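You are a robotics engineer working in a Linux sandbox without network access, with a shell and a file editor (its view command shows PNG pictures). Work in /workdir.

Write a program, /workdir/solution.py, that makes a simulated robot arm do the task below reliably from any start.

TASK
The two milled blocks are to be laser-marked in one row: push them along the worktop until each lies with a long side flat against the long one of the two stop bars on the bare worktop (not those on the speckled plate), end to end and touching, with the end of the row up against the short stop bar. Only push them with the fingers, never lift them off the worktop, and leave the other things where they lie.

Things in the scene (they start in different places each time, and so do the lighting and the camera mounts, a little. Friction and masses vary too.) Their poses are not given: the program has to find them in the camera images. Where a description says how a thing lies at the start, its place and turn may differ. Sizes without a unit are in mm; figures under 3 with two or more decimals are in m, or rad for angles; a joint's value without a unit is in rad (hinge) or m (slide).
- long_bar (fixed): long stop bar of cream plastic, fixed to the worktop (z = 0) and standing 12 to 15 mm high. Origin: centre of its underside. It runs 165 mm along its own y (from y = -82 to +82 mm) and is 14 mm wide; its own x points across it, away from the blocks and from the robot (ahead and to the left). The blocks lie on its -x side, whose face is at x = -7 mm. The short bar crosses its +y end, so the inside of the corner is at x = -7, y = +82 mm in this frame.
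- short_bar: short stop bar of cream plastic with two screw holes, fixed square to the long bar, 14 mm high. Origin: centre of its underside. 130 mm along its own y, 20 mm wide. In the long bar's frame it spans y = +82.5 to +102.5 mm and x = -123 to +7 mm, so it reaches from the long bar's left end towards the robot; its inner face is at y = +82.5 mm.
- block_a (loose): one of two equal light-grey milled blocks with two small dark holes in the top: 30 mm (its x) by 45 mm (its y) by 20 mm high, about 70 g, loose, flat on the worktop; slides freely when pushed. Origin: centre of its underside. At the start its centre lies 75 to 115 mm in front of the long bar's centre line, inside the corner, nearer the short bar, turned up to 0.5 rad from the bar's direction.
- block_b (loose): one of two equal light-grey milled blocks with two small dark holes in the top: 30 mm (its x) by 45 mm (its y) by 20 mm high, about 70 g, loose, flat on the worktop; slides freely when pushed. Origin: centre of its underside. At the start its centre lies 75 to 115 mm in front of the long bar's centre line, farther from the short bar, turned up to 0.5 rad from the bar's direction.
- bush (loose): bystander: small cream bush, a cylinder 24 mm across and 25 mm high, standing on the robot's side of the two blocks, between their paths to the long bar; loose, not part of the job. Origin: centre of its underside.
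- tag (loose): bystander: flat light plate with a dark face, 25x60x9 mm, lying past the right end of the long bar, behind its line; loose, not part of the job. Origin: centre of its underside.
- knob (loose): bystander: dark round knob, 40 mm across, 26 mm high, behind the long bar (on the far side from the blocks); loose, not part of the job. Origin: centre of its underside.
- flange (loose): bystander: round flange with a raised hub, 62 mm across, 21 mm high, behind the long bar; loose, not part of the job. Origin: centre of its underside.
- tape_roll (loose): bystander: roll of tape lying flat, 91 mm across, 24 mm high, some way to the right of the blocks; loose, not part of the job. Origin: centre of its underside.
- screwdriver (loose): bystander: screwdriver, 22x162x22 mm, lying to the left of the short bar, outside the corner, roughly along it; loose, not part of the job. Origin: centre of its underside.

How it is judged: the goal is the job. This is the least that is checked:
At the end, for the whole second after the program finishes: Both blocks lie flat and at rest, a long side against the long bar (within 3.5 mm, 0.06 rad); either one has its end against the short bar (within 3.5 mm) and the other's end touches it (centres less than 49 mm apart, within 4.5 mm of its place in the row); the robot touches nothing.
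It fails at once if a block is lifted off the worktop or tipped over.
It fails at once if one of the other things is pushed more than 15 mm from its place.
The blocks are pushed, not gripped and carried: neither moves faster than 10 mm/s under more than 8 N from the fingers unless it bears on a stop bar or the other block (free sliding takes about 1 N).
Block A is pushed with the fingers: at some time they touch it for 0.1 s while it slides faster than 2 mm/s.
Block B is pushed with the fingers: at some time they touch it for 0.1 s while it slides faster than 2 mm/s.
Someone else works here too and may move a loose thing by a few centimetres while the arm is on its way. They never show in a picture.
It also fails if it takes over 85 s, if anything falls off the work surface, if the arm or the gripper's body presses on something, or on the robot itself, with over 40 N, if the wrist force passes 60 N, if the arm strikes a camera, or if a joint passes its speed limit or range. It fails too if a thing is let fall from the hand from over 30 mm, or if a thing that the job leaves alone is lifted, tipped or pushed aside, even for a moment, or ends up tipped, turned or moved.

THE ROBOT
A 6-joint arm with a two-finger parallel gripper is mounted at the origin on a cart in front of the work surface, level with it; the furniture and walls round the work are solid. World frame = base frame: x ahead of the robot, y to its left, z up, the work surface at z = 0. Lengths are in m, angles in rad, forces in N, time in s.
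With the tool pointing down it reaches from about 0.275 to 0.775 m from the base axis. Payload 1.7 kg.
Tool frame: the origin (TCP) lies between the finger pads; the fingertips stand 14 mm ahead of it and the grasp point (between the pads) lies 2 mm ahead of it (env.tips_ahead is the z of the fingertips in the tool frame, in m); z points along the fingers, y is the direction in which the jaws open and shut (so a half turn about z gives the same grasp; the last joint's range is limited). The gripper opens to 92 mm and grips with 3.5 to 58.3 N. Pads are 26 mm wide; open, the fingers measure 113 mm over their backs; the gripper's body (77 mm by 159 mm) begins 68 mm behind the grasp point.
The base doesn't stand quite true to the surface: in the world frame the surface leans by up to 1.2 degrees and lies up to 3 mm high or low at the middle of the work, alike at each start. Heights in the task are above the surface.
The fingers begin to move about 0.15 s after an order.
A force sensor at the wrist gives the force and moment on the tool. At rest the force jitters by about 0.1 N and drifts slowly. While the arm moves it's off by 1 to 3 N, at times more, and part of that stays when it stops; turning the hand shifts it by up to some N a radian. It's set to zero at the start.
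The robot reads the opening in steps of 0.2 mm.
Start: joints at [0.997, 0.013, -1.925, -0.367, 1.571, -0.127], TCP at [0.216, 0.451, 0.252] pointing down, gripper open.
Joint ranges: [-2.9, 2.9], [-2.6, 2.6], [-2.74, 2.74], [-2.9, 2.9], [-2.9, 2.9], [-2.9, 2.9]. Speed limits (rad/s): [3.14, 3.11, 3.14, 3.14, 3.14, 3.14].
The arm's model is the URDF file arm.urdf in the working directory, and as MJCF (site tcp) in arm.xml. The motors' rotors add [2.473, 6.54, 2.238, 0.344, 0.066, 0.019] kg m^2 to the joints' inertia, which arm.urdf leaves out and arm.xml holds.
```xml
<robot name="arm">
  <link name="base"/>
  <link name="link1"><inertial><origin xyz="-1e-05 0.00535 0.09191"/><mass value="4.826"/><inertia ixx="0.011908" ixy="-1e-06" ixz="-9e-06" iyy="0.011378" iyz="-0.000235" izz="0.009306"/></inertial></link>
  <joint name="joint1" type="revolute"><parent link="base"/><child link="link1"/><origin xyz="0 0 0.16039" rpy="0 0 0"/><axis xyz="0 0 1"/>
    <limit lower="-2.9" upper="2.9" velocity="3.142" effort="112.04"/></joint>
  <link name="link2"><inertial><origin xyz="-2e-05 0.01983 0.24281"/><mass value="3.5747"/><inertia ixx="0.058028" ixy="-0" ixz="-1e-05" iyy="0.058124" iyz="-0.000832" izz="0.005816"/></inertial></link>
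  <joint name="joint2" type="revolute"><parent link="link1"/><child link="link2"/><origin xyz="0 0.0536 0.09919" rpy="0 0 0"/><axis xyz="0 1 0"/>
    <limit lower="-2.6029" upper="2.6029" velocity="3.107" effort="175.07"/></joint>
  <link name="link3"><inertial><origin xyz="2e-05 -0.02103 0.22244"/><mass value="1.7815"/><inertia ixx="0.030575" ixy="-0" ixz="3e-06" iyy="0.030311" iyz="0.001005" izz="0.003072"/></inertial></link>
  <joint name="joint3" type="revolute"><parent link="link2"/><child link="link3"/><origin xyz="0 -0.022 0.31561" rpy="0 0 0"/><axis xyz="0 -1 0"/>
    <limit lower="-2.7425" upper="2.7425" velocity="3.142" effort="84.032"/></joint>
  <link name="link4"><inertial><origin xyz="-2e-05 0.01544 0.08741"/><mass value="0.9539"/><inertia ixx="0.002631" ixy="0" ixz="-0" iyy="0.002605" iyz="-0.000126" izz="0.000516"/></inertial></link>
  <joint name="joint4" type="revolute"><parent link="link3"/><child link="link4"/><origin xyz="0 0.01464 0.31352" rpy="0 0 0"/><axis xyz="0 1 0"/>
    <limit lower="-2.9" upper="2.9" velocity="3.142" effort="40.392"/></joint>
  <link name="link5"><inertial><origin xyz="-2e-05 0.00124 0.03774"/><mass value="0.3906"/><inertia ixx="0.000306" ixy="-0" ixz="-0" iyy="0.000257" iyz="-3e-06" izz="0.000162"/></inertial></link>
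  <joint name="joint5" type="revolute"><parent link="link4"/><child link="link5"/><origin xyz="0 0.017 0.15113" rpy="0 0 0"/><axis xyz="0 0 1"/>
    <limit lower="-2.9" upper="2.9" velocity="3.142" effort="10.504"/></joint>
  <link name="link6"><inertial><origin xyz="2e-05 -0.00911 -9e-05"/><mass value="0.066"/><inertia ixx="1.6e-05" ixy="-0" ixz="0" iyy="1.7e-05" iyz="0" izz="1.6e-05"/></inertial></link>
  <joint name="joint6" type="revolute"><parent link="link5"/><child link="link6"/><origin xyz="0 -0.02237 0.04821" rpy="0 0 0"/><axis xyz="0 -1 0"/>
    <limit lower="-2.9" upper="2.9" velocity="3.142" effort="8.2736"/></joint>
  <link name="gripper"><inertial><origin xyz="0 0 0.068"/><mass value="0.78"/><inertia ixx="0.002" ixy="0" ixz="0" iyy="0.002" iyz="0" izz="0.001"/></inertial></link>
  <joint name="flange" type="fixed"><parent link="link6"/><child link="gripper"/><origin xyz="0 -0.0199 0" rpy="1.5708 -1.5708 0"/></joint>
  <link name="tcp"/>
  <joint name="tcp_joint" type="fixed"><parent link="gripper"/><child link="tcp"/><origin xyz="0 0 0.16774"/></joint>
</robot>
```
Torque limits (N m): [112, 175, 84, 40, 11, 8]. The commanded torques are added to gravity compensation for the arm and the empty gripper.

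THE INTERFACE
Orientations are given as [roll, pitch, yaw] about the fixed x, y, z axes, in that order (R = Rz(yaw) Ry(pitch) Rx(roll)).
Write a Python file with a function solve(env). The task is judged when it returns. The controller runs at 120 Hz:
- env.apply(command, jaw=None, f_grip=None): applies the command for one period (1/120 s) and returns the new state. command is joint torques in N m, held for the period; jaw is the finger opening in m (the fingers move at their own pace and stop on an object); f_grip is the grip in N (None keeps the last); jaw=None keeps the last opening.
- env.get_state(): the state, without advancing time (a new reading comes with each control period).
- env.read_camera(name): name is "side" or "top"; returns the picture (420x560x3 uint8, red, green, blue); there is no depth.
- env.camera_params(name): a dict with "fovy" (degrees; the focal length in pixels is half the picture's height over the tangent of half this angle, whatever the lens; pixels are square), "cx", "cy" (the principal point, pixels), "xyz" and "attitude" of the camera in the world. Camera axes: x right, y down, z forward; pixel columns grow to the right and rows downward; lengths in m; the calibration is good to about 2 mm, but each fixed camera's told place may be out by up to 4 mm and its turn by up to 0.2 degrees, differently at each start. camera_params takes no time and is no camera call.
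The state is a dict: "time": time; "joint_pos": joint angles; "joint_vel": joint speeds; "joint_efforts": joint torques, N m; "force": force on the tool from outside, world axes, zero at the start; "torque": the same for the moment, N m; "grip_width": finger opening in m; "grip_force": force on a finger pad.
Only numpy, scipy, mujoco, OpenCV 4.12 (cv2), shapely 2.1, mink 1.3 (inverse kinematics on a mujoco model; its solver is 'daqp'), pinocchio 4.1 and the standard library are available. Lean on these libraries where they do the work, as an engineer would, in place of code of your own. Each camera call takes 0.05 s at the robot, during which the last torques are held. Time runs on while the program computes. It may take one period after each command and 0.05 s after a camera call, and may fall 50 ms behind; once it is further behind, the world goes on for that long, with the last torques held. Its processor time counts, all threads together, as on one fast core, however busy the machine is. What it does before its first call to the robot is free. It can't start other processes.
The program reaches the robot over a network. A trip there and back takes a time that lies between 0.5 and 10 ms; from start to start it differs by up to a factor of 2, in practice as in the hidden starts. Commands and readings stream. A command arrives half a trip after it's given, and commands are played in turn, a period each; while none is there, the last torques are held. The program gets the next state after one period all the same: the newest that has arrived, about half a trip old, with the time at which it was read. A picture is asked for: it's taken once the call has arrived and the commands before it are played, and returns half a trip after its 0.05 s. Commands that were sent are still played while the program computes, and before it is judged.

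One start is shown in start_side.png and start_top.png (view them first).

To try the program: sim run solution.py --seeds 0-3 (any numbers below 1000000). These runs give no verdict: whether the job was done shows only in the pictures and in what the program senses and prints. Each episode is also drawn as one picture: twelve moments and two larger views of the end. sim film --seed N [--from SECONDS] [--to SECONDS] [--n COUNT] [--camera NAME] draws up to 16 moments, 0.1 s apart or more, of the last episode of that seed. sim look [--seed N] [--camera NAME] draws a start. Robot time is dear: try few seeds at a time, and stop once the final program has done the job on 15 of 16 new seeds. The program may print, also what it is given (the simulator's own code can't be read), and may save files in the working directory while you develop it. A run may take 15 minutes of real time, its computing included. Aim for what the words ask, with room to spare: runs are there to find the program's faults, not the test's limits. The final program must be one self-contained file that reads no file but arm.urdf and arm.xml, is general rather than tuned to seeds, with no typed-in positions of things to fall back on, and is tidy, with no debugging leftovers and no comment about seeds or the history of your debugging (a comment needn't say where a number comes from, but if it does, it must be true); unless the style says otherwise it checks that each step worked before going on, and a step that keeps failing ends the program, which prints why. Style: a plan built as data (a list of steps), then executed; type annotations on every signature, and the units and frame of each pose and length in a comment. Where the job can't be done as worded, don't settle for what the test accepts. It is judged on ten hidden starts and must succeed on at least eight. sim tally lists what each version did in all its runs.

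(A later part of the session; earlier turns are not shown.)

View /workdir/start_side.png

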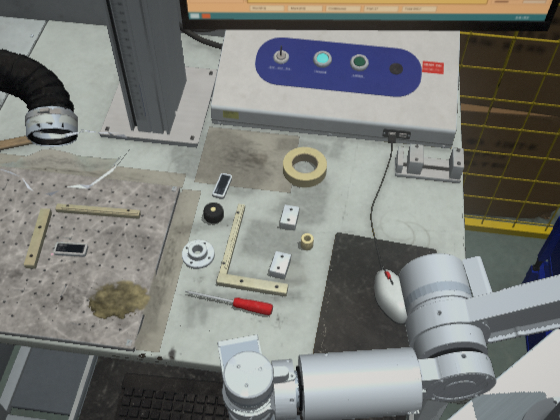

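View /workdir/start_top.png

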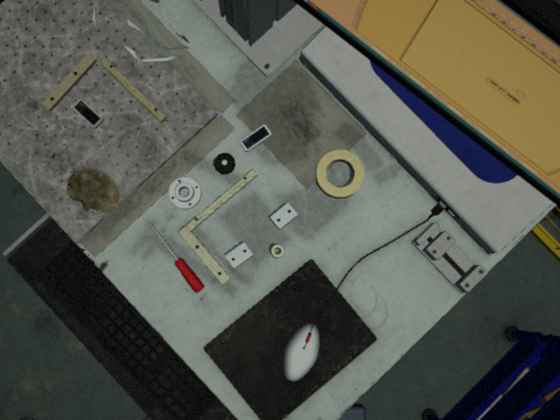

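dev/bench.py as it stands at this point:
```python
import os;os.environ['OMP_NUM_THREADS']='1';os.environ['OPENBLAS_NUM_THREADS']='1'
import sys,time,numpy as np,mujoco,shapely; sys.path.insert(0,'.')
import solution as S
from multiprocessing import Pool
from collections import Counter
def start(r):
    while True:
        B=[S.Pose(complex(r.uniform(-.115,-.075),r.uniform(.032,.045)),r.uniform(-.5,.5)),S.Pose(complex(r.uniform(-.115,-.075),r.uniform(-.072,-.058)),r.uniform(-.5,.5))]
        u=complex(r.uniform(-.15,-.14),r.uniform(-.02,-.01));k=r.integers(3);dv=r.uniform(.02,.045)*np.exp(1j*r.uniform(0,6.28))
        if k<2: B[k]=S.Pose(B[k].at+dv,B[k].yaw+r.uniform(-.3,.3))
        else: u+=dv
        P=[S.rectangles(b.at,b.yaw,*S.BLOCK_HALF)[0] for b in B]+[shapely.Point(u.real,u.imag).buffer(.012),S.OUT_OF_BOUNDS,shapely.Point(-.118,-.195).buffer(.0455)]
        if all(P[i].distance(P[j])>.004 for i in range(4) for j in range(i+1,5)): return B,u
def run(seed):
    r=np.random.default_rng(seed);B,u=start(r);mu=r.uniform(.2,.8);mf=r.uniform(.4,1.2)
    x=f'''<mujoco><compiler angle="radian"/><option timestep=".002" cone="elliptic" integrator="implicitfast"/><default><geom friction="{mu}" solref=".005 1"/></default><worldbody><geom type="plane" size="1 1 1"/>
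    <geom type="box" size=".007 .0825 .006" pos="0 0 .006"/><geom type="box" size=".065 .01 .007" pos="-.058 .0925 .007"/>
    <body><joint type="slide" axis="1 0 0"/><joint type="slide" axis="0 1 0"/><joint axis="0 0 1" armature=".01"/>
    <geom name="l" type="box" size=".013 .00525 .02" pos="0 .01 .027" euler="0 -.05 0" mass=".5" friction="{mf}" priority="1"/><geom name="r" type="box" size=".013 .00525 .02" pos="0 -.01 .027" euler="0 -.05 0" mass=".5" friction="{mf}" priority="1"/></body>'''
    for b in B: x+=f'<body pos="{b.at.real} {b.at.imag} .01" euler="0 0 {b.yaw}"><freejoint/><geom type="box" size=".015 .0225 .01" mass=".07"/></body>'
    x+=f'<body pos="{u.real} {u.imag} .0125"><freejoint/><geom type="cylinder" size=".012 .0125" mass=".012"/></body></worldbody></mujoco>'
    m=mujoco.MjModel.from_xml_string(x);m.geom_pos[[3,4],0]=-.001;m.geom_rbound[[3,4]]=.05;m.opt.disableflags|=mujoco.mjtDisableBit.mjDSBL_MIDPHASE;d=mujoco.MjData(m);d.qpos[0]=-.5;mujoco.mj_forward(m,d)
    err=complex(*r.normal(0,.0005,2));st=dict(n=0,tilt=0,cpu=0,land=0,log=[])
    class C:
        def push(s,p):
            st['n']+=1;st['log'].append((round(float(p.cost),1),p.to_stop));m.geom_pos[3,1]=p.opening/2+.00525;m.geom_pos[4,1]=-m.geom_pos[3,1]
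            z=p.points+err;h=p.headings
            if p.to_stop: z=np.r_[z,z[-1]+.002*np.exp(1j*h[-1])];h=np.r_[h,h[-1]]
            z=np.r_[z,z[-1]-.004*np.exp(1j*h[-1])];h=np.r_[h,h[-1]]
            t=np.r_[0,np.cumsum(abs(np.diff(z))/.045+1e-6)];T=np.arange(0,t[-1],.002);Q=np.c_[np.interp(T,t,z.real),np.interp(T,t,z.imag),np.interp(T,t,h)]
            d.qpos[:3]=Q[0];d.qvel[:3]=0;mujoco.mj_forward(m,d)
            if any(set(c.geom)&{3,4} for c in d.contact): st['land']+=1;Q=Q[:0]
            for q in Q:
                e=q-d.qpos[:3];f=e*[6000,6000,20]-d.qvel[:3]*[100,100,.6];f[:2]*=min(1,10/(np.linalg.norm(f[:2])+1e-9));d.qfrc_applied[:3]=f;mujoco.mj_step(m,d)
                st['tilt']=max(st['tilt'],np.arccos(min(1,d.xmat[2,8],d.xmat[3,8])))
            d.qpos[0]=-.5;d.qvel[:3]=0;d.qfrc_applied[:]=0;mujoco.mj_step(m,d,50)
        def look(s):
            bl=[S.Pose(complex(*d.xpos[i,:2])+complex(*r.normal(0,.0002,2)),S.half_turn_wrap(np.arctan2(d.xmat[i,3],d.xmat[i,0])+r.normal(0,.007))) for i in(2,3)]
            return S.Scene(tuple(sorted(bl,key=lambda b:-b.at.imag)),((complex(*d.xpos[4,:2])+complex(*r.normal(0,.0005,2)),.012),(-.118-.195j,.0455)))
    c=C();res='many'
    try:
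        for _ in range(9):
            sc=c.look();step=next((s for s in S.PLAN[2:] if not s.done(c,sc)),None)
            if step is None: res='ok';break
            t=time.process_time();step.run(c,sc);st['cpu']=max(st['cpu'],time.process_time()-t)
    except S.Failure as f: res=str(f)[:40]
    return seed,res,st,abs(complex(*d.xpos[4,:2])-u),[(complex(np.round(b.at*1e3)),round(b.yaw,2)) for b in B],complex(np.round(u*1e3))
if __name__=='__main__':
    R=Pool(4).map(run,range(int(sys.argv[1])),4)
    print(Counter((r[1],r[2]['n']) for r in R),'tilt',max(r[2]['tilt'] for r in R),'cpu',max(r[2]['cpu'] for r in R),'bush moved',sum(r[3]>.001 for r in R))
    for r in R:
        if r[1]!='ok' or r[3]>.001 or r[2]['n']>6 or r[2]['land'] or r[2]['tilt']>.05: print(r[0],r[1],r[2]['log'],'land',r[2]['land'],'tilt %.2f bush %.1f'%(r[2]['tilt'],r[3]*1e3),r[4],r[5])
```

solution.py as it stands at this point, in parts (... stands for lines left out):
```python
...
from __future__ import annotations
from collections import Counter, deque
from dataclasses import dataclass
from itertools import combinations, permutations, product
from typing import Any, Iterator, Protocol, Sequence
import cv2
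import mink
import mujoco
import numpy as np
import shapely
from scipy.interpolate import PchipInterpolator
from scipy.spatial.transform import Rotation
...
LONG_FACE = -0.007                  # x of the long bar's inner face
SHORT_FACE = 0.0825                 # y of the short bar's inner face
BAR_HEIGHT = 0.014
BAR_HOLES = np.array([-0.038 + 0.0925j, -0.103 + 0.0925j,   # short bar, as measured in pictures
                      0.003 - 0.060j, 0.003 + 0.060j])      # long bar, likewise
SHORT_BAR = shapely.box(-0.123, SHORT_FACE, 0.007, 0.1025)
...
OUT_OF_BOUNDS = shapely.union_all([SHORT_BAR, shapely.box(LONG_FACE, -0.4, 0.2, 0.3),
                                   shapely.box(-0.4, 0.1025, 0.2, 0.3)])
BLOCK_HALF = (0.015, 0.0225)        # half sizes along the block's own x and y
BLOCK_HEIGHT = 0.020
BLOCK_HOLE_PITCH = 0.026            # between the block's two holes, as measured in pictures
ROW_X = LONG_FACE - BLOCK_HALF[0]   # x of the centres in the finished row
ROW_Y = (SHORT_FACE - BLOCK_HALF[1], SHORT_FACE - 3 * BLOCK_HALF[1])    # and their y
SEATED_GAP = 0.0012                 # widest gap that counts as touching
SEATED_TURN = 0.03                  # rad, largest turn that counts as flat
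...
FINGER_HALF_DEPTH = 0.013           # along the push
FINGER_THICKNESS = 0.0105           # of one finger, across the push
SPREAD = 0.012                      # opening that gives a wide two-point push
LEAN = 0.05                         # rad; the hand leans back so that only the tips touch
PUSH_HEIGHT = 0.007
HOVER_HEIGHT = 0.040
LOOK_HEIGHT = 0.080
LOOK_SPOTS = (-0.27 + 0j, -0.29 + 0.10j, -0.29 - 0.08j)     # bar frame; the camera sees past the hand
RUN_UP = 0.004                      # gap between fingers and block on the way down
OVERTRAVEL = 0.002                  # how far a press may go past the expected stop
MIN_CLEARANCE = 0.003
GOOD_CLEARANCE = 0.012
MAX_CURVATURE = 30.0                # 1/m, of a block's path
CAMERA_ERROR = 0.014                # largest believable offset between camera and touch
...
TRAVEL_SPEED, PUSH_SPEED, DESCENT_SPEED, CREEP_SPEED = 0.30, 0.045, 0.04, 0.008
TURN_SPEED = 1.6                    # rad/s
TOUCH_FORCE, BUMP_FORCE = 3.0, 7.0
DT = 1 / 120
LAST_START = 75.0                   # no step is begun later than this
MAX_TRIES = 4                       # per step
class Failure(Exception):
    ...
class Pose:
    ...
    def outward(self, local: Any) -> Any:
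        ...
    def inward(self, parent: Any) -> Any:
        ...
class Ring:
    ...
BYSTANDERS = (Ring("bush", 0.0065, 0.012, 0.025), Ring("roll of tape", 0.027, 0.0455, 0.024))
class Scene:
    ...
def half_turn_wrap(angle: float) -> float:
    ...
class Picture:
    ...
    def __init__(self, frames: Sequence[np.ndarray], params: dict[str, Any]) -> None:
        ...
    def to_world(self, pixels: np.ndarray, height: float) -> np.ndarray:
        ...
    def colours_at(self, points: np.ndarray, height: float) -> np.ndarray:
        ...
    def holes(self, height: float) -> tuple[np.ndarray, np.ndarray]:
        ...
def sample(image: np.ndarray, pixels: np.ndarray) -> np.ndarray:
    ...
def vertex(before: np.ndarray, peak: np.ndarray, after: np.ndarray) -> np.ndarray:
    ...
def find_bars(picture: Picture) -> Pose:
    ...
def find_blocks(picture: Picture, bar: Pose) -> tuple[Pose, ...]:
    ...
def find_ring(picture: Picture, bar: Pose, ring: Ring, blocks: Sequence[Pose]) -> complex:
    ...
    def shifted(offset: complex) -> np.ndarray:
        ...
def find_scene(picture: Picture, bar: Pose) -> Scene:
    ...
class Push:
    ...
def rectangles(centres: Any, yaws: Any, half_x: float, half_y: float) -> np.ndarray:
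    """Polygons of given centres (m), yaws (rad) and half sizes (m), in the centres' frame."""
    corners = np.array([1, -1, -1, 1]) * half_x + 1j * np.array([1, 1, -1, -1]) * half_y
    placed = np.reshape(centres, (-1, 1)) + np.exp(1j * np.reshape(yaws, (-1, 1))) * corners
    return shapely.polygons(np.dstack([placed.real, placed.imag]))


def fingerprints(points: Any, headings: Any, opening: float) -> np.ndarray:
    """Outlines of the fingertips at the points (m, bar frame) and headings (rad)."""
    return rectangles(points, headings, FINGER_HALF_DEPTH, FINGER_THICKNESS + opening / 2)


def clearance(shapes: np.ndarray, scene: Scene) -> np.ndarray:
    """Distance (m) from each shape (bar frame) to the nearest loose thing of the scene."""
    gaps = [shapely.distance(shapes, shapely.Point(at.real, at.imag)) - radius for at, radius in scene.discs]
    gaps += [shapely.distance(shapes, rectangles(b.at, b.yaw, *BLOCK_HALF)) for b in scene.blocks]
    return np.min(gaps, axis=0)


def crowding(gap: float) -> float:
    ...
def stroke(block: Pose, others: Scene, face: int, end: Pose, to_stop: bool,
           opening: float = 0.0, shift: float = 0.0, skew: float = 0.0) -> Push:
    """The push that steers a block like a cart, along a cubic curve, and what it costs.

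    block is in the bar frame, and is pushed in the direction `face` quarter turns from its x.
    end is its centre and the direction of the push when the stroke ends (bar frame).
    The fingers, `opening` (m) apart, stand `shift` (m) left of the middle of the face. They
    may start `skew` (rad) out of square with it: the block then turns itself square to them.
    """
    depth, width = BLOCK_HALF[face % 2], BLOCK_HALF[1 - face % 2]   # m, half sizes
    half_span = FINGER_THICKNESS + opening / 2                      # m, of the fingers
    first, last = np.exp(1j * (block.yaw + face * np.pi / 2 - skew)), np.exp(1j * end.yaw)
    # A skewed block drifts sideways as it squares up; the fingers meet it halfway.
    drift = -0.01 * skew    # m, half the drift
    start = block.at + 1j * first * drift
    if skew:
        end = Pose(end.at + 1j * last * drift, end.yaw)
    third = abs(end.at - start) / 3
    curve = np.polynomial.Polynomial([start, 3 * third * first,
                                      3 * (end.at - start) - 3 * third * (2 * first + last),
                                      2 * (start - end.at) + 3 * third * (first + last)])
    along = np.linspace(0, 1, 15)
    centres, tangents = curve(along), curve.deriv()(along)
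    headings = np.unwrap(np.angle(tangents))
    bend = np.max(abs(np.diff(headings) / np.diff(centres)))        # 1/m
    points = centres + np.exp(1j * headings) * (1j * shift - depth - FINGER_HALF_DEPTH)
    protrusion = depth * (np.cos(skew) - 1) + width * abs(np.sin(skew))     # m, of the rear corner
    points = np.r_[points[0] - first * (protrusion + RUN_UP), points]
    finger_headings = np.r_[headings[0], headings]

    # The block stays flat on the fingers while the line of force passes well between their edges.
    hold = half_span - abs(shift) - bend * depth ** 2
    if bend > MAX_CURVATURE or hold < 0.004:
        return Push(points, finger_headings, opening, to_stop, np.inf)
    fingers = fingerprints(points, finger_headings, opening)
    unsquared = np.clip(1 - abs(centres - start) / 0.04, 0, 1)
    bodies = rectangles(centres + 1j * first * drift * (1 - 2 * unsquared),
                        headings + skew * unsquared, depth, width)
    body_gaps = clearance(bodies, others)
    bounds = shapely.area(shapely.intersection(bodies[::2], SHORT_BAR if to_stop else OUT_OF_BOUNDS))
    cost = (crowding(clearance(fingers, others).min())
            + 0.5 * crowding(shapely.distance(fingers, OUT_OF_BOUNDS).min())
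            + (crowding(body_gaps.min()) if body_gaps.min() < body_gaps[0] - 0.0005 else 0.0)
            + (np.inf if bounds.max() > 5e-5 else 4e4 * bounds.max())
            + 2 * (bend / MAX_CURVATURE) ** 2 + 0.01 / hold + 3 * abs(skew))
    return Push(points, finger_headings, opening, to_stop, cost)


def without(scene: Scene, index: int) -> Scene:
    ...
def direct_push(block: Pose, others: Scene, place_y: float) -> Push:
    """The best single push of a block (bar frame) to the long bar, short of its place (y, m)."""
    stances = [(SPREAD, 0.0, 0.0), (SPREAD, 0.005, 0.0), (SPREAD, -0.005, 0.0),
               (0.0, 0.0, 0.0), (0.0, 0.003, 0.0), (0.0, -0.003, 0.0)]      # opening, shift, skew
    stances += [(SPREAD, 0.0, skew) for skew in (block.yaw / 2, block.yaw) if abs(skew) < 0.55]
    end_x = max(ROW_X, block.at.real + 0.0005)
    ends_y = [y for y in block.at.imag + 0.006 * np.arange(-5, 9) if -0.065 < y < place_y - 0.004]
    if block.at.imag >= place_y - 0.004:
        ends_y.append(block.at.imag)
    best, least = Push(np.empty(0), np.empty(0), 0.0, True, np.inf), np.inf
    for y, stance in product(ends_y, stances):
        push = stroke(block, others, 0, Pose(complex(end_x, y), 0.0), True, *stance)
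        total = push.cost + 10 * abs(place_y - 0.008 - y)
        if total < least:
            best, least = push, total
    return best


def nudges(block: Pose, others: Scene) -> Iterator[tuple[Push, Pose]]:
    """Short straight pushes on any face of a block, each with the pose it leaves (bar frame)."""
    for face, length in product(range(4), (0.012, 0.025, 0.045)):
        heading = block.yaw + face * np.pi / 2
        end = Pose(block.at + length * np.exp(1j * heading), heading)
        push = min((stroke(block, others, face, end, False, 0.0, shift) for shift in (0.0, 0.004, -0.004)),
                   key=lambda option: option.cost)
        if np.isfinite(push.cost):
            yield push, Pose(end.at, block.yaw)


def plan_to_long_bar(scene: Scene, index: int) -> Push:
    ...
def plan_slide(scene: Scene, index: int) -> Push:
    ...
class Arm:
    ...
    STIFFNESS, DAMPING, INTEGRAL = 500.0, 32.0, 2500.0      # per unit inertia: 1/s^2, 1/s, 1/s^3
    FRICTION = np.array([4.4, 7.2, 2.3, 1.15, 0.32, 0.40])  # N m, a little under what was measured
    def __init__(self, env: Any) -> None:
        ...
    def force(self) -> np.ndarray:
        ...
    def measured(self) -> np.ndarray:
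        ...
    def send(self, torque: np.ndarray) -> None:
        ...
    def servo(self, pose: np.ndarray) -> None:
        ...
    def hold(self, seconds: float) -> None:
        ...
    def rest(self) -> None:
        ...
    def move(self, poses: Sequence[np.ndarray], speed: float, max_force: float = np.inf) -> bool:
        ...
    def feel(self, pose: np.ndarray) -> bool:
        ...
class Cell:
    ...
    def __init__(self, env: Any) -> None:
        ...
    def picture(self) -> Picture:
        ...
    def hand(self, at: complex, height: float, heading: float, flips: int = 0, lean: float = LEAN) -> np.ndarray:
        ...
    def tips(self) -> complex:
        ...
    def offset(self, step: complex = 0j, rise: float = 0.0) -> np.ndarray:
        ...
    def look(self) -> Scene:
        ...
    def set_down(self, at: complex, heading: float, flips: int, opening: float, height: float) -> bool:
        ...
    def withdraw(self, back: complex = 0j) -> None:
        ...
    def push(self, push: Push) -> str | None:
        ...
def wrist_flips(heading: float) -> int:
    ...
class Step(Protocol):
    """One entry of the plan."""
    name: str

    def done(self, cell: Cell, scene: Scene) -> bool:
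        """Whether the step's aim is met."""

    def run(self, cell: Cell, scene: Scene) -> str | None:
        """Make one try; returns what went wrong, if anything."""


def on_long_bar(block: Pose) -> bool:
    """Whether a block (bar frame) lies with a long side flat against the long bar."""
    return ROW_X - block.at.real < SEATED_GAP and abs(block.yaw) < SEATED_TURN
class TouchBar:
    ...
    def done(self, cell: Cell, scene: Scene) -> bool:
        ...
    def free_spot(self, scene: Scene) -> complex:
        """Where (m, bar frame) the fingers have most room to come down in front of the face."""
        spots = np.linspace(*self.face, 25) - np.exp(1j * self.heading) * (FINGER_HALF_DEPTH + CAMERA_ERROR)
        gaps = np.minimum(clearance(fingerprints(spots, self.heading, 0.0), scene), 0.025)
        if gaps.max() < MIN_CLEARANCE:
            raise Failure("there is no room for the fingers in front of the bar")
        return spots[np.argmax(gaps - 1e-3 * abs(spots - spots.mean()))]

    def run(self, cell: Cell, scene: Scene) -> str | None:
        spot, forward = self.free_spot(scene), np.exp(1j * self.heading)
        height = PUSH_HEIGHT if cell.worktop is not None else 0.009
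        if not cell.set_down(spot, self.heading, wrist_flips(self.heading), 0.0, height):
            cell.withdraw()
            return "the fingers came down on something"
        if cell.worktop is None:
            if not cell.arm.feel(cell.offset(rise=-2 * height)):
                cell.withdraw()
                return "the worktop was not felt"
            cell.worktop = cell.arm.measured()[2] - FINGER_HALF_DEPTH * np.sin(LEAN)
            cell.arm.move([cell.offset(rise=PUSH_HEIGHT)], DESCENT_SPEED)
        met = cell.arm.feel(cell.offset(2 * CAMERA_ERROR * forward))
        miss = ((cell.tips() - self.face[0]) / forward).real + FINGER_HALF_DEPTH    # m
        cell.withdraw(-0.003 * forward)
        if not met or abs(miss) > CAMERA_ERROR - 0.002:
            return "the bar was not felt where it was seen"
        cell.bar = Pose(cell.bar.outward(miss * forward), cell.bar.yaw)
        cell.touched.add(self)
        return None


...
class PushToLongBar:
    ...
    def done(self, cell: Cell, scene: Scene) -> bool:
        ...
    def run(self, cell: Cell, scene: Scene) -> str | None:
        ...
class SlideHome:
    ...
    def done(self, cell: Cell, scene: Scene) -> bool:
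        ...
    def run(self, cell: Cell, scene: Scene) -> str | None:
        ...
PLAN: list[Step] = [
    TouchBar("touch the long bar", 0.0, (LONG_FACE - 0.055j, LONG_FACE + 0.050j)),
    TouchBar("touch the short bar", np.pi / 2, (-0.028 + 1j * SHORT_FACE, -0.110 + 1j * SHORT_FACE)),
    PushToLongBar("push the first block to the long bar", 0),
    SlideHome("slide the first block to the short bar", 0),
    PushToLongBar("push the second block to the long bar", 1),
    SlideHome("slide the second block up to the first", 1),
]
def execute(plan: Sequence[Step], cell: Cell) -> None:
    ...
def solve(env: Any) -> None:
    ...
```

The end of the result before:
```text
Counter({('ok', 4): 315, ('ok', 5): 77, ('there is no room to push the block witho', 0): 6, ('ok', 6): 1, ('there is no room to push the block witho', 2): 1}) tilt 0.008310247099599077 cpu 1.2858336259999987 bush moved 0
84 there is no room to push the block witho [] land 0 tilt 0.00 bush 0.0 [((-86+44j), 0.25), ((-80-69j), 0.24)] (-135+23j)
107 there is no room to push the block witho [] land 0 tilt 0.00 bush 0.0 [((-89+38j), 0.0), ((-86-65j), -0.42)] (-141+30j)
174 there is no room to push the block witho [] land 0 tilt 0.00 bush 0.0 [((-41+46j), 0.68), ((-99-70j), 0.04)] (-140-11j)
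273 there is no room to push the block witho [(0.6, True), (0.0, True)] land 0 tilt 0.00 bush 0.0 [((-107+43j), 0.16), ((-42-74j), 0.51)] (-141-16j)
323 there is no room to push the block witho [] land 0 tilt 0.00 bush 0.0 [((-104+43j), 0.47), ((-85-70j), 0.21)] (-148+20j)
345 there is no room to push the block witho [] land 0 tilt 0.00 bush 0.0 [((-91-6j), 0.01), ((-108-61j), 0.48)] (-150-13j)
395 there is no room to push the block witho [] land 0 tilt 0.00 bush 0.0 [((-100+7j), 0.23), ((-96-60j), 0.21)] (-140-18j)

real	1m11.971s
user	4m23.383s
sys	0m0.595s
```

```bash
cd /workdir; python - <<'E'
s=open('solution.py').read()
def rep(a,b):
    global s
    assert s.count(a)==1,a
    s=s.replace(a,b)
rep('''    body_gaps = clearance(bodies, others)
''','''    body_gaps = clearance(bodies, Scene((), others.discs))
    brushing = max(0.0, 1 - clearance(bodies, Scene(others.blocks, ())).min() / MIN_CLEARANCE)
''')
rep('''            + (np.inf if bounds.max() > 5e-5 else 4e4 * bounds.max())
''','''            + (np.inf if overlap > 5e-5 else 4e4 * overlap)
''')
rep('''    brushing = max(0.0, 1 - clearance(bodies, Scene(others.blocks, ())).min() / MIN_CLEARANCE)
    bounds = shapely.area(shapely.intersection(bodies[::2], SHORT_BAR if to_stop else OUT_OF_BOUNDS))
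''','''    # The block may graze a bar or the other block, but no bystander.
    solid = shapely.union_all([SHORT_BAR if to_stop else OUT_OF_BOUNDS, *outlines(others.blocks)])
    overlap = shapely.area(shapely.intersection(bodies[::2], solid)).max()      # m^2
''')
rep('''    gaps += [shapely.distance(shapes, rectangles(b.at, b.yaw, *BLOCK_HALF)) for b in scene.blocks]
''','''    gaps += [shapely.distance(shapes, outline) for outline in outlines(scene.blocks)]
''')
rep('''def fingerprints(''','''def outlines(blocks: Sequence[Pose]) -> np.ndarray:
    """Outlines of the blocks (bar frame)."""
    return rectangles([block.at for block in blocks], [block.yaw for block in blocks], *BLOCK_HALF)


def fingerprints(''')
rep('''    stances += [(SPREAD, 0.0, skew) for skew in (block.yaw / 2, block.yaw) if abs(skew) < 0.55]
''','''    stances += [(SPREAD, 0.0, skew) for skew in (block.yaw / 2, block.yaw) if abs(skew) < 0.75]
    if abs(block.yaw) < 0.3:
        stances.append((0.0, 0.0, block.yaw))
''')
rep("if -0.065 < y <","if -0.075 < y <")
rep('''        total = push.cost + 10 * abs(place_y - 0.008 - y)
''','''        overhang = max(0.0, -0.06 - y)      # m, past the long bar's free end
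        total = push.cost + 10 * abs(place_y - 0.008 - y) + 100 * overhang
''')
rep("(0.012, 0.025, 0.045)","(0.008, 0.016, 0.028, 0.045)")
rep('''        met = cell.arm.feel(cell.offset(2 * CAMERA_ERROR * forward))
        miss = ((cell.tips() - self.face[0]) / forward).real + FINGER_HALF_DEPTH    # m
        cell.withdraw(-0.003 * forward)
        if not met or abs(miss) > CAMERA_ERROR - 0.002:
            return "the bar was not felt where it was seen"
''','''        miss = self.feel_face(cell, spot + 2 * CAMERA_ERROR * forward)
        cell.withdraw()
        if miss is None or abs(miss) > CAMERA_ERROR - 0.002:
            return "the bar was not felt where it was seen"
''')
rep('''    def run(self, cell: Cell, scene: Scene) -> str | None:
        spot, forward''','''    def feel_face(self, cell: Cell, limit: complex) -> float | None:
        """Creep towards a point (m, bar frame) until two touches in a row agree.

        Returns how far (m) the face lies beyond where it was seen, or None if it was not found.
        """
        forward, previous = np.exp(1j * self.heading), np.inf
        for _ in range(MAX_TRIES):
            met = cell.arm.feel(cell.offset(limit - cell.tips()))
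            miss = ((cell.tips() - self.face[0]) / forward).real + FINGER_HALF_DEPTH
            cell.arm.move([cell.offset(-0.003 * forward)], PUSH_SPEED)
            if not met:
                return None
            if abs(miss - previous) < 0.0008:
                return (miss + previous) / 2
            previous = miss
        return None

    def run(self, cell: Cell, scene: Scene) -> str | None:
        spot, forward''')
open('solution.py','w').write(s)
E
python dev/bench.py 400; cat solution.py dev/wrap.txt > dev/logged.py; sim run dev/logged.py --seeds 2-5
```

```text
Counter({('ok', 4): 333, ('ok', 5): 63, ('there is no room to push the block witho', 0): 2, ('ok', 6): 1, ('there is no room to push the block witho', 1): 1}) tilt 0.07908242038637932 cpu 2.871581538000001 bush moved 0
174 ok [(2.6, True), (0.0, True), (0.9, True), (0.0, True), (1.0, True), (0.0, True)] land 0 tilt 0.08 bush 0.0 [((-41+46j), 0.68), ((-99-70j), 0.04)] (-140-11j)
323 there is no room to push the block witho [(1.1, False)] land 0 tilt 0.00 bush 0.0 [((-104+43j), 0.47), ((-85-70j), 0.21)] (-148+20j)
345 there is no room to push the block witho [] land 0 tilt 0.00 bush 0.0 [((-91-6j), 0.01), ((-108-61j), 0.48)] (-150-13j)
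395 there is no room to push the block witho [] land 0 tilt 0.00 bush 0.0 [((-100+7j), 0.23), ((-96-60j), 0.21)] (-140-18j)
seed 2: ran (48.77 s, 0.11 s of it while the program computed)
  peaks (forces smoothed over 0.04 s; joint_speed as a share of its limit): {'wrist_N': 6.29, 'joint_speed': 0.67}
  printed:
          look 2.6 [(-94.9, 40.1, 0.027), (-105.8, -69.5, 0.202)] [(-145-13j), (-118-196j)]
          feel True left 11.9 [-2.1 -0.2  3.1]
          feel True left 16.5 [-2.5 -1.2  2.2]
          feel True left 16.6 [-2.5 -2.3  1.9]
      2.6 s  touch the long bar: carried out
          look 11.0 [(-94.9, 40.1, 0.027), (-105.8, -69.5, 0.204)] [(-145-13j), (-118-196j)]
          feel True left 11.3 [ 2.8 -2.1 -1.3]
          feel True left 11.5 [ 2.7 -1.7 -2.2]
     11.0 s  touch the short bar: carried out
          look 19.1 [(-94.9, 40.1, 0.026), (-105.8, -69.5, 0.204)] [(-145-13j), (-118-196j)]
          push cost 0.6 open 0.012 stop True [-127.+39.j  -50.+40.j] 0.03
          feel True left 2.0 [-2.1 -1.5  2.1]
     19.1 s  push the first block to the long bar: carried out
          look 26.0 [(-21.8, 40.8, 0.006), (-105.8, -69.5, 0.205)] [(-145-13j), (-118-196j)]
          push cost 0.0 open 0.000 stop True [-25. +1.j -23.+25.j] 1.57
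          feel True left 1.1 [ 2.4 -2.5 -0.9]
     26.0 s  slide the first block to the short bar: carried out
          look 32.4 [(-21.9, 60.1, -0.009), (-105.8, -69.5, 0.203)] [(-145-13j), (-118-196j)]
          push cost 0.7 open 0.012 stop True [-137.-76.j  -50.-57.j] 0.2
          feel True left 1.7 [-2.9 -2.1  2.1]
     32.4 s  push the second block to the long bar: carried out
          look 39.7 [(-21.8, 60.1, -0.003), (-21.4, -57.4, -0.001)] [(-145-13j), (-118-196j)]
          push cost 0.0 open 0.000 stop True [-25.-97.j -23.-20.j] 1.57
          feel True left 1.3 [ 2.4 -2.2 -0.8]
     39.7 s  slide the second block up to the first: carried out
          look 47.3 [(-21.9, 60.1, -0.009), (-21.6, 14.7, 0.006)] [(-145-13j), (-118-196j)]
    Done: both blocks are seen in a row in the corner.
          worktop 2.41 bar (0.62+0.244j) offset (-3.5-1j)
seed 3: ran (48.93 s, 0.08 s of it while the program computed)
  peaks (forces smoothed over 0.04 s; joint_speed as a share of its limit): {'wrist_N': 6.24, 'joint_speed': 0.68}
  printed:
          look 2.6 [(-81.8, 36.6, 0.395), (-110.1, -61.9, -0.012)] [(-149-14j), (-125-187j)]
          feel True left 12.2 [-2.3  0.   2.9]
          feel True left 10.6 [-3.  -1.3  2.2]
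          feel True left 10.9 [-2.3 -2.   1.9]
      2.6 s  touch the long bar: carried out
          look 11.6 [(-81.8, 36.6, 0.396), (-110.1, -61.9, -0.012)] [(-149-14j), (-124-187j)]
          feel True left 11.1 [ 2.3 -2.  -1.6]
          feel True left 11.6 [ 3.1 -1.6 -2. ]
     11.6 s  touch the short bar: carried out
          look 19.7 [(-81.8, 36.6, 0.396), (-110.1, -61.9, -0.01)] [(-149-14j), (-125-187j)]
          push cost 0.8 open 0.012 stop True [-111.+24.j  -50.+49.j] 0.4
          feel True left 2.0 [-2.  -1.9  1.6]
     19.7 s  push the first block to the long bar: carried out
          look 26.4 [(-21.4, 49.5, 0.013), (-110.1, -61.9, -0.011)] [(-149-14j), (-124-187j)]
          push cost 0.0 open 0.000 stop True [-25.+10.j -23.+25.j] 1.57
          feel True left 1.3 [ 2.  -2.3 -0.5]
     26.4 s  slide the first block to the short bar: carried out
          look 32.6 [(-21.5, 60.0, 0.01), (-110.1, -61.9, -0.011)] [(-149-14j), (-125-187j)]
          push cost 0.7 open 0.012 stop True [-142.-62.j  -50.-56.j] -0.01
          feel True left 2.0 [-2.6 -1.5  1.7]
     32.6 s  push the second block to the long bar: carried out
          look 39.9 [(-21.5, 60.0, 0.009), (-21.3, -55.1, -0.002)] [(-149-14j), (-125-187j)]
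          push cost 0.0 open 0.000 stop True [-25.-95.j -23.-20.j] 1.57
          feel True left 1.5 [ 2.1 -2.2 -0.8]
     39.9 s  slide the second block up to the first: carried out
          look 47.5 [(-21.5, 60.0, 0.008), (-21.5, 14.8, 0.016)] [(-149-14j), (-125-187j)]
    Done: both blocks are seen in a row in the corner.
          worktop 2.66 bar (0.598+0.232j) offset (0.2+3.8j)
seed 4: ran (48.56 s, 0.05 s of it while the program computed)
  peaks (forces smoothed over 0.04 s; joint_speed as a share of its limit): {'wrist_N': 5.49, 'joint_speed': 0.63}
  printed:
          look 2.5 [(-90.5, 35.6, -0.316), (-80.0, -64.4, -0.024)] [(-145-13j), (-121-203j)]
          feel True left 12.1 [-2.  -0.5  2.5]
          feel True left 10.4 [-3.2 -1.5  1.9]
          feel True left 10.7 [-3.4 -0.2  2.7]
      2.5 s  touch the long bar: carried out
          look 11.6 [(-90.5, 35.6, -0.314), (-80.0, -64.4, -0.023)] [(-145-13j), (-121-203j)]
          feel True left 16.0 [ 1.5 -2.8 -1.2]
          feel True left 15.8 [ 2.4 -2.4  1.1]
     11.6 s  touch the short bar: carried out
          look 19.2 [(-90.5, 35.6, -0.315), (-79.9, -64.4, -0.023)] [(-145-13j), (-121-203j)]
          push cost 0.7 open 0.012 stop True [-121.+46.j  -50.+24.j] -0.31
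          feel True left 2.3 [-3.1 -1.   2.3]
     19.2 s  push the first block to the long bar: carried out
          look 26.0 [(-22.0, 24.2, 0.002), (-80.0, -64.4, -0.025)] [(-145-13j), (-121-203j)]
          push cost 0.0 open 0.000 stop True [-25.-15.j -23.+25.j] 1.57
          feel True left 1.1 [ 1.8 -2.3 -0.9]
     26.0 s  slide the first block to the short bar: carried out
          look 32.8 [(-22.0, 60.1, -0.008), (-79.9, -64.4, -0.023)] [(-145-13j), (-121-203j)]
          push cost 1.0 open 0.012 stop True [-112.-64.j  -50.-58.j] 0.0
          feel True left 1.9 [-2.7 -0.8  1.8]
     32.8 s  push the second block to the long bar: carried out
          look 39.5 [(-22.0, 60.1, -0.008), (-22.0, -57.4, 0.001)] [(-145-13j), (-121-203j)]
          push cost 0.0 open 0.000 stop True [-25.-97.j -23.-20.j] 1.57
          feel True left 1.3 [ 1.8 -2.3 -0.5]
     39.5 s  slide the second block up to the first: carried out
          look 47.1 [(-22.1, 60.2, -0.011), (-21.9, 15.3, 0.01)] [(-145-13j), (-121-203j)]
    Done: both blocks are seen in a row in the corner.
          worktop 2.57 bar (0.652+0.182j) offset (4-0.5j)
seed 5: ran (49.76 s, 0.11 s of it while the program computed)
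  peaks (forces smoothed over 0.04 s; joint_speed as a share of its limit): {'wrist_N': 6.51, 'joint_speed': 0.63}
  printed:
          look 2.4 [(-112.4, 35.6, -0.453), (-112.3, -60.3, -0.272)] [(-146-13j), (-108-205j)]
          feel True left 12.1 [-1.8 -1.1  3.7]
          feel True left 12.9 [-2.3 -1.4  1.4]
          feel True left 13.1 [-2.8 -0.7  2.1]
      2.4 s  touch the long bar: carried out
          look 11.2 [(-112.4, 35.6, -0.453), (-112.3, -60.3, -0.272)] [(-146-13j), (-108-205j)]
          feel True left 13.6 [ 1.4 -2.7 -1.3]
          feel True left 13.5 [ 2.3 -1.8  0.7]
     11.2 s  touch the short bar: carried out
          look 19.1 [(-112.4, 35.6, -0.453), (-112.3, -60.3, -0.27)] [(-146-13j), (-108-205j)]
          push cost 0.8 open 0.012 stop True [-141.+50.j  -50.+18.j] -0.45
          feel True left 2.0 [-2.3 -1.5  1.9]
     19.1 s  push the first block to the long bar: carried out
          look 26.4 [(-21.8, 16.9, 0.005), (-112.3, -60.3, -0.272)] [(-146-13j), (-108-205j)]
          push cost 0.0 open 0.000 stop True [-25.-23.j -23.+25.j] 1.57
          feel True left 1.5 [ 1.7 -2.1 -0.8]
     26.4 s  slide the first block to the short bar: carried out
          look 33.3 [(-21.8, 60.0, 0.001), (-112.3, -60.2, -0.27)] [(-146-13j), (-108-205j)]
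          push cost 1.1 open 0.012 stop True [-147.-54.j  -50.-59.j] -0.13
          feel True left 1.8 [-2.8 -2.4  1.6]
     33.3 s  push the second block to the long bar: carried out
          look 40.7 [(-21.8, 60.0, 0.002), (-21.5, -58.0, -0.006)] [(-146-13j), (-108-205j)]
          push cost 0.0 open 0.000 stop True [-25.-97.j -23.-20.j] 1.57
          feel True left 1.5 [ 1.8 -2.  -0.3]
     40.7 s  slide the second block up to the first: carried out
          look 48.3 [(-21.8, 60.0, 0.002), (-21.7, 15.2, -0.003)] [(-146-13j), (-108-205j)]
    Done: both blocks are seen in a row in the corner.
          worktop 2.58 bar (0.606+0.239j) offset (0.6+0.3j)
seed 2 drawn, picture: /workdir/pics/film_22_2.png
seed 3 drawn, picture: /workdir/pics/film_22_3.png
seed 4 drawn, picture: /workdir/pics/film_22_4.png
seed 5 drawn, picture: /workdir/pics/film_22_5.png
4 run
```

```bash
cd /workdir; python - <<'E'
s=open('dev/bench.py').read()
s=s.replace("if k<2: B[k]","B0,u0=list(B),u\n        if STALE: k=r.integers(2)\n        if k<2: B[k]").replace("return B,u\n","return B,u,B0,k\n").replace("B,u=start(r)","B,u,B0,K=start(r)").replace("def start","STALE=len(sys.argv)>2\ndef start")
s=s.replace("sc=c.look();step","sc=c.look()\n            if STALE and st['n']<=2*K: sc=S.Scene(tuple(B0[i] if i==K else sc.blocks[i] for i in(0,1)),sc.discs)\n            step").replace(" or r[2]['land'] or"," or")
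s=s.replace("[(complex(np.round(b.at*1e3)),round(b.yaw,2)) for b in B]","[(complex(np.round(b.at*1e3)),round(float(b.yaw),2)) for b in sc.blocks]")
open('dev/bench.py','w').write(s)
E
python dev/bench.py 200 stale
```

```text
Counter({('ok', 5): 98, ('ok', 4): 62, ('ok', 6): 26, ('there is no room to push the block witho', 3): 11, ('there is no room to push the block witho', 1): 1, ('ok', 7): 1, ('there is no room to push the block witho', 2): 1}) tilt 0.010304131733017814 cpu 1.6943087029999973 bush moved 0
1 there is no room to push the block witho [(1.0, True), (0.0, True), (1.2, True)] land 0 tilt 0.00 bush 0.0 [((-22+60j), -0.0), ((-36-97j), -0.85)] (-142-16j)
4 there is no room to push the block witho [(1.0, True), (0.0, True), (0.9, True)] land 0 tilt 0.00 bush 0.0 [((-22+60j), -0.0), ((-37-92j), -0.97)] (-142-18j)
17 there is no room to push the block witho [(0.7, True), (0.0, True), (1.3, True)] land 0 tilt 0.00 bush 0.0 [((-22+60j), -0.02), ((-34-22j), 1.07)] (-146-14j)
34 there is no room to push the block witho [(0.6, True), (0.0, True), (0.8, True)] land 0 tilt 0.01 bush 0.0 [((-22+60j), -0.0), ((-29-93j), -0.37)] (-141-11j)
78 there is no room to push the block witho [(0.6, True), (0.0, True), (0.8, True)] land 0 tilt 0.01 bush 0.0 [((-22+60j), -0.0), ((-39-102j), -0.78)] (-146-17j)
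101 there is no room to push the block witho [(0.8, True), (0.0, True), (0.9, True)] land 0 tilt 0.00 bush 0.0 [((-22+60j), 0.01), ((-39-94j), -0.73)] (-141-16j)
111 there is no room to push the block witho [(0.7, True), (0.0, True), (0.8, True)] land 0 tilt 0.01 bush 0.0 [((-22+60j), -0.0), ((-30-96j), -0.63)] (-143-19j)
128 there is no room to push the block witho [(0.7, True), (0.0, True), (0.9, True)] land 0 tilt 0.00 bush 0.0 [((-22+60j), 0.0), ((-42-99j), -0.93)] (-141-12j)
137 there is no room to push the block witho [(0.7, True)] land 0 tilt 0.00 bush 0.0 [((-34-3j), -0.75), ((-90-66j), -0.02)] (-144-17j)
140 ok [(0.6, True), (0.0, True), (1.9, True), (1.0, False), (1.0, False), (2.9, True), (0.0, True)] land 0 tilt 0.01 bush 0.0 [((-22+60j), 0.01), ((-22+15j), 0.0)] (-148-20j)
173 there is no room to push the block witho [(0.7, True), (0.0, True), (0.7, True)] land 0 tilt 0.01 bush 0.0 [((-22+60j), 0.02), ((-29-93j), -0.34)] (-142-18j)
178 there is no room to push the block witho [(1.0, True), (6.1, True)] land 0 tilt 0.00 bush 0.0 [((-29-47j), -0.36), ((-85-68j), 0.1)] (-142-13j)
184 there is no room to push the block witho [(0.7, True), (0.0, True), (0.7, True)] land 0 tilt 0.00 bush 0.0 [((-22+60j), 0.0), ((-63-101j), -0.9)] (-143-19j)
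193 there is no room to push the block witho [(0.7, True), (0.0, True), (0.8, True)] land 0 tilt 0.00 bush 0.0 [((-22+60j), 0.0), ((-47-103j), -0.83)] (-145-15j)
```

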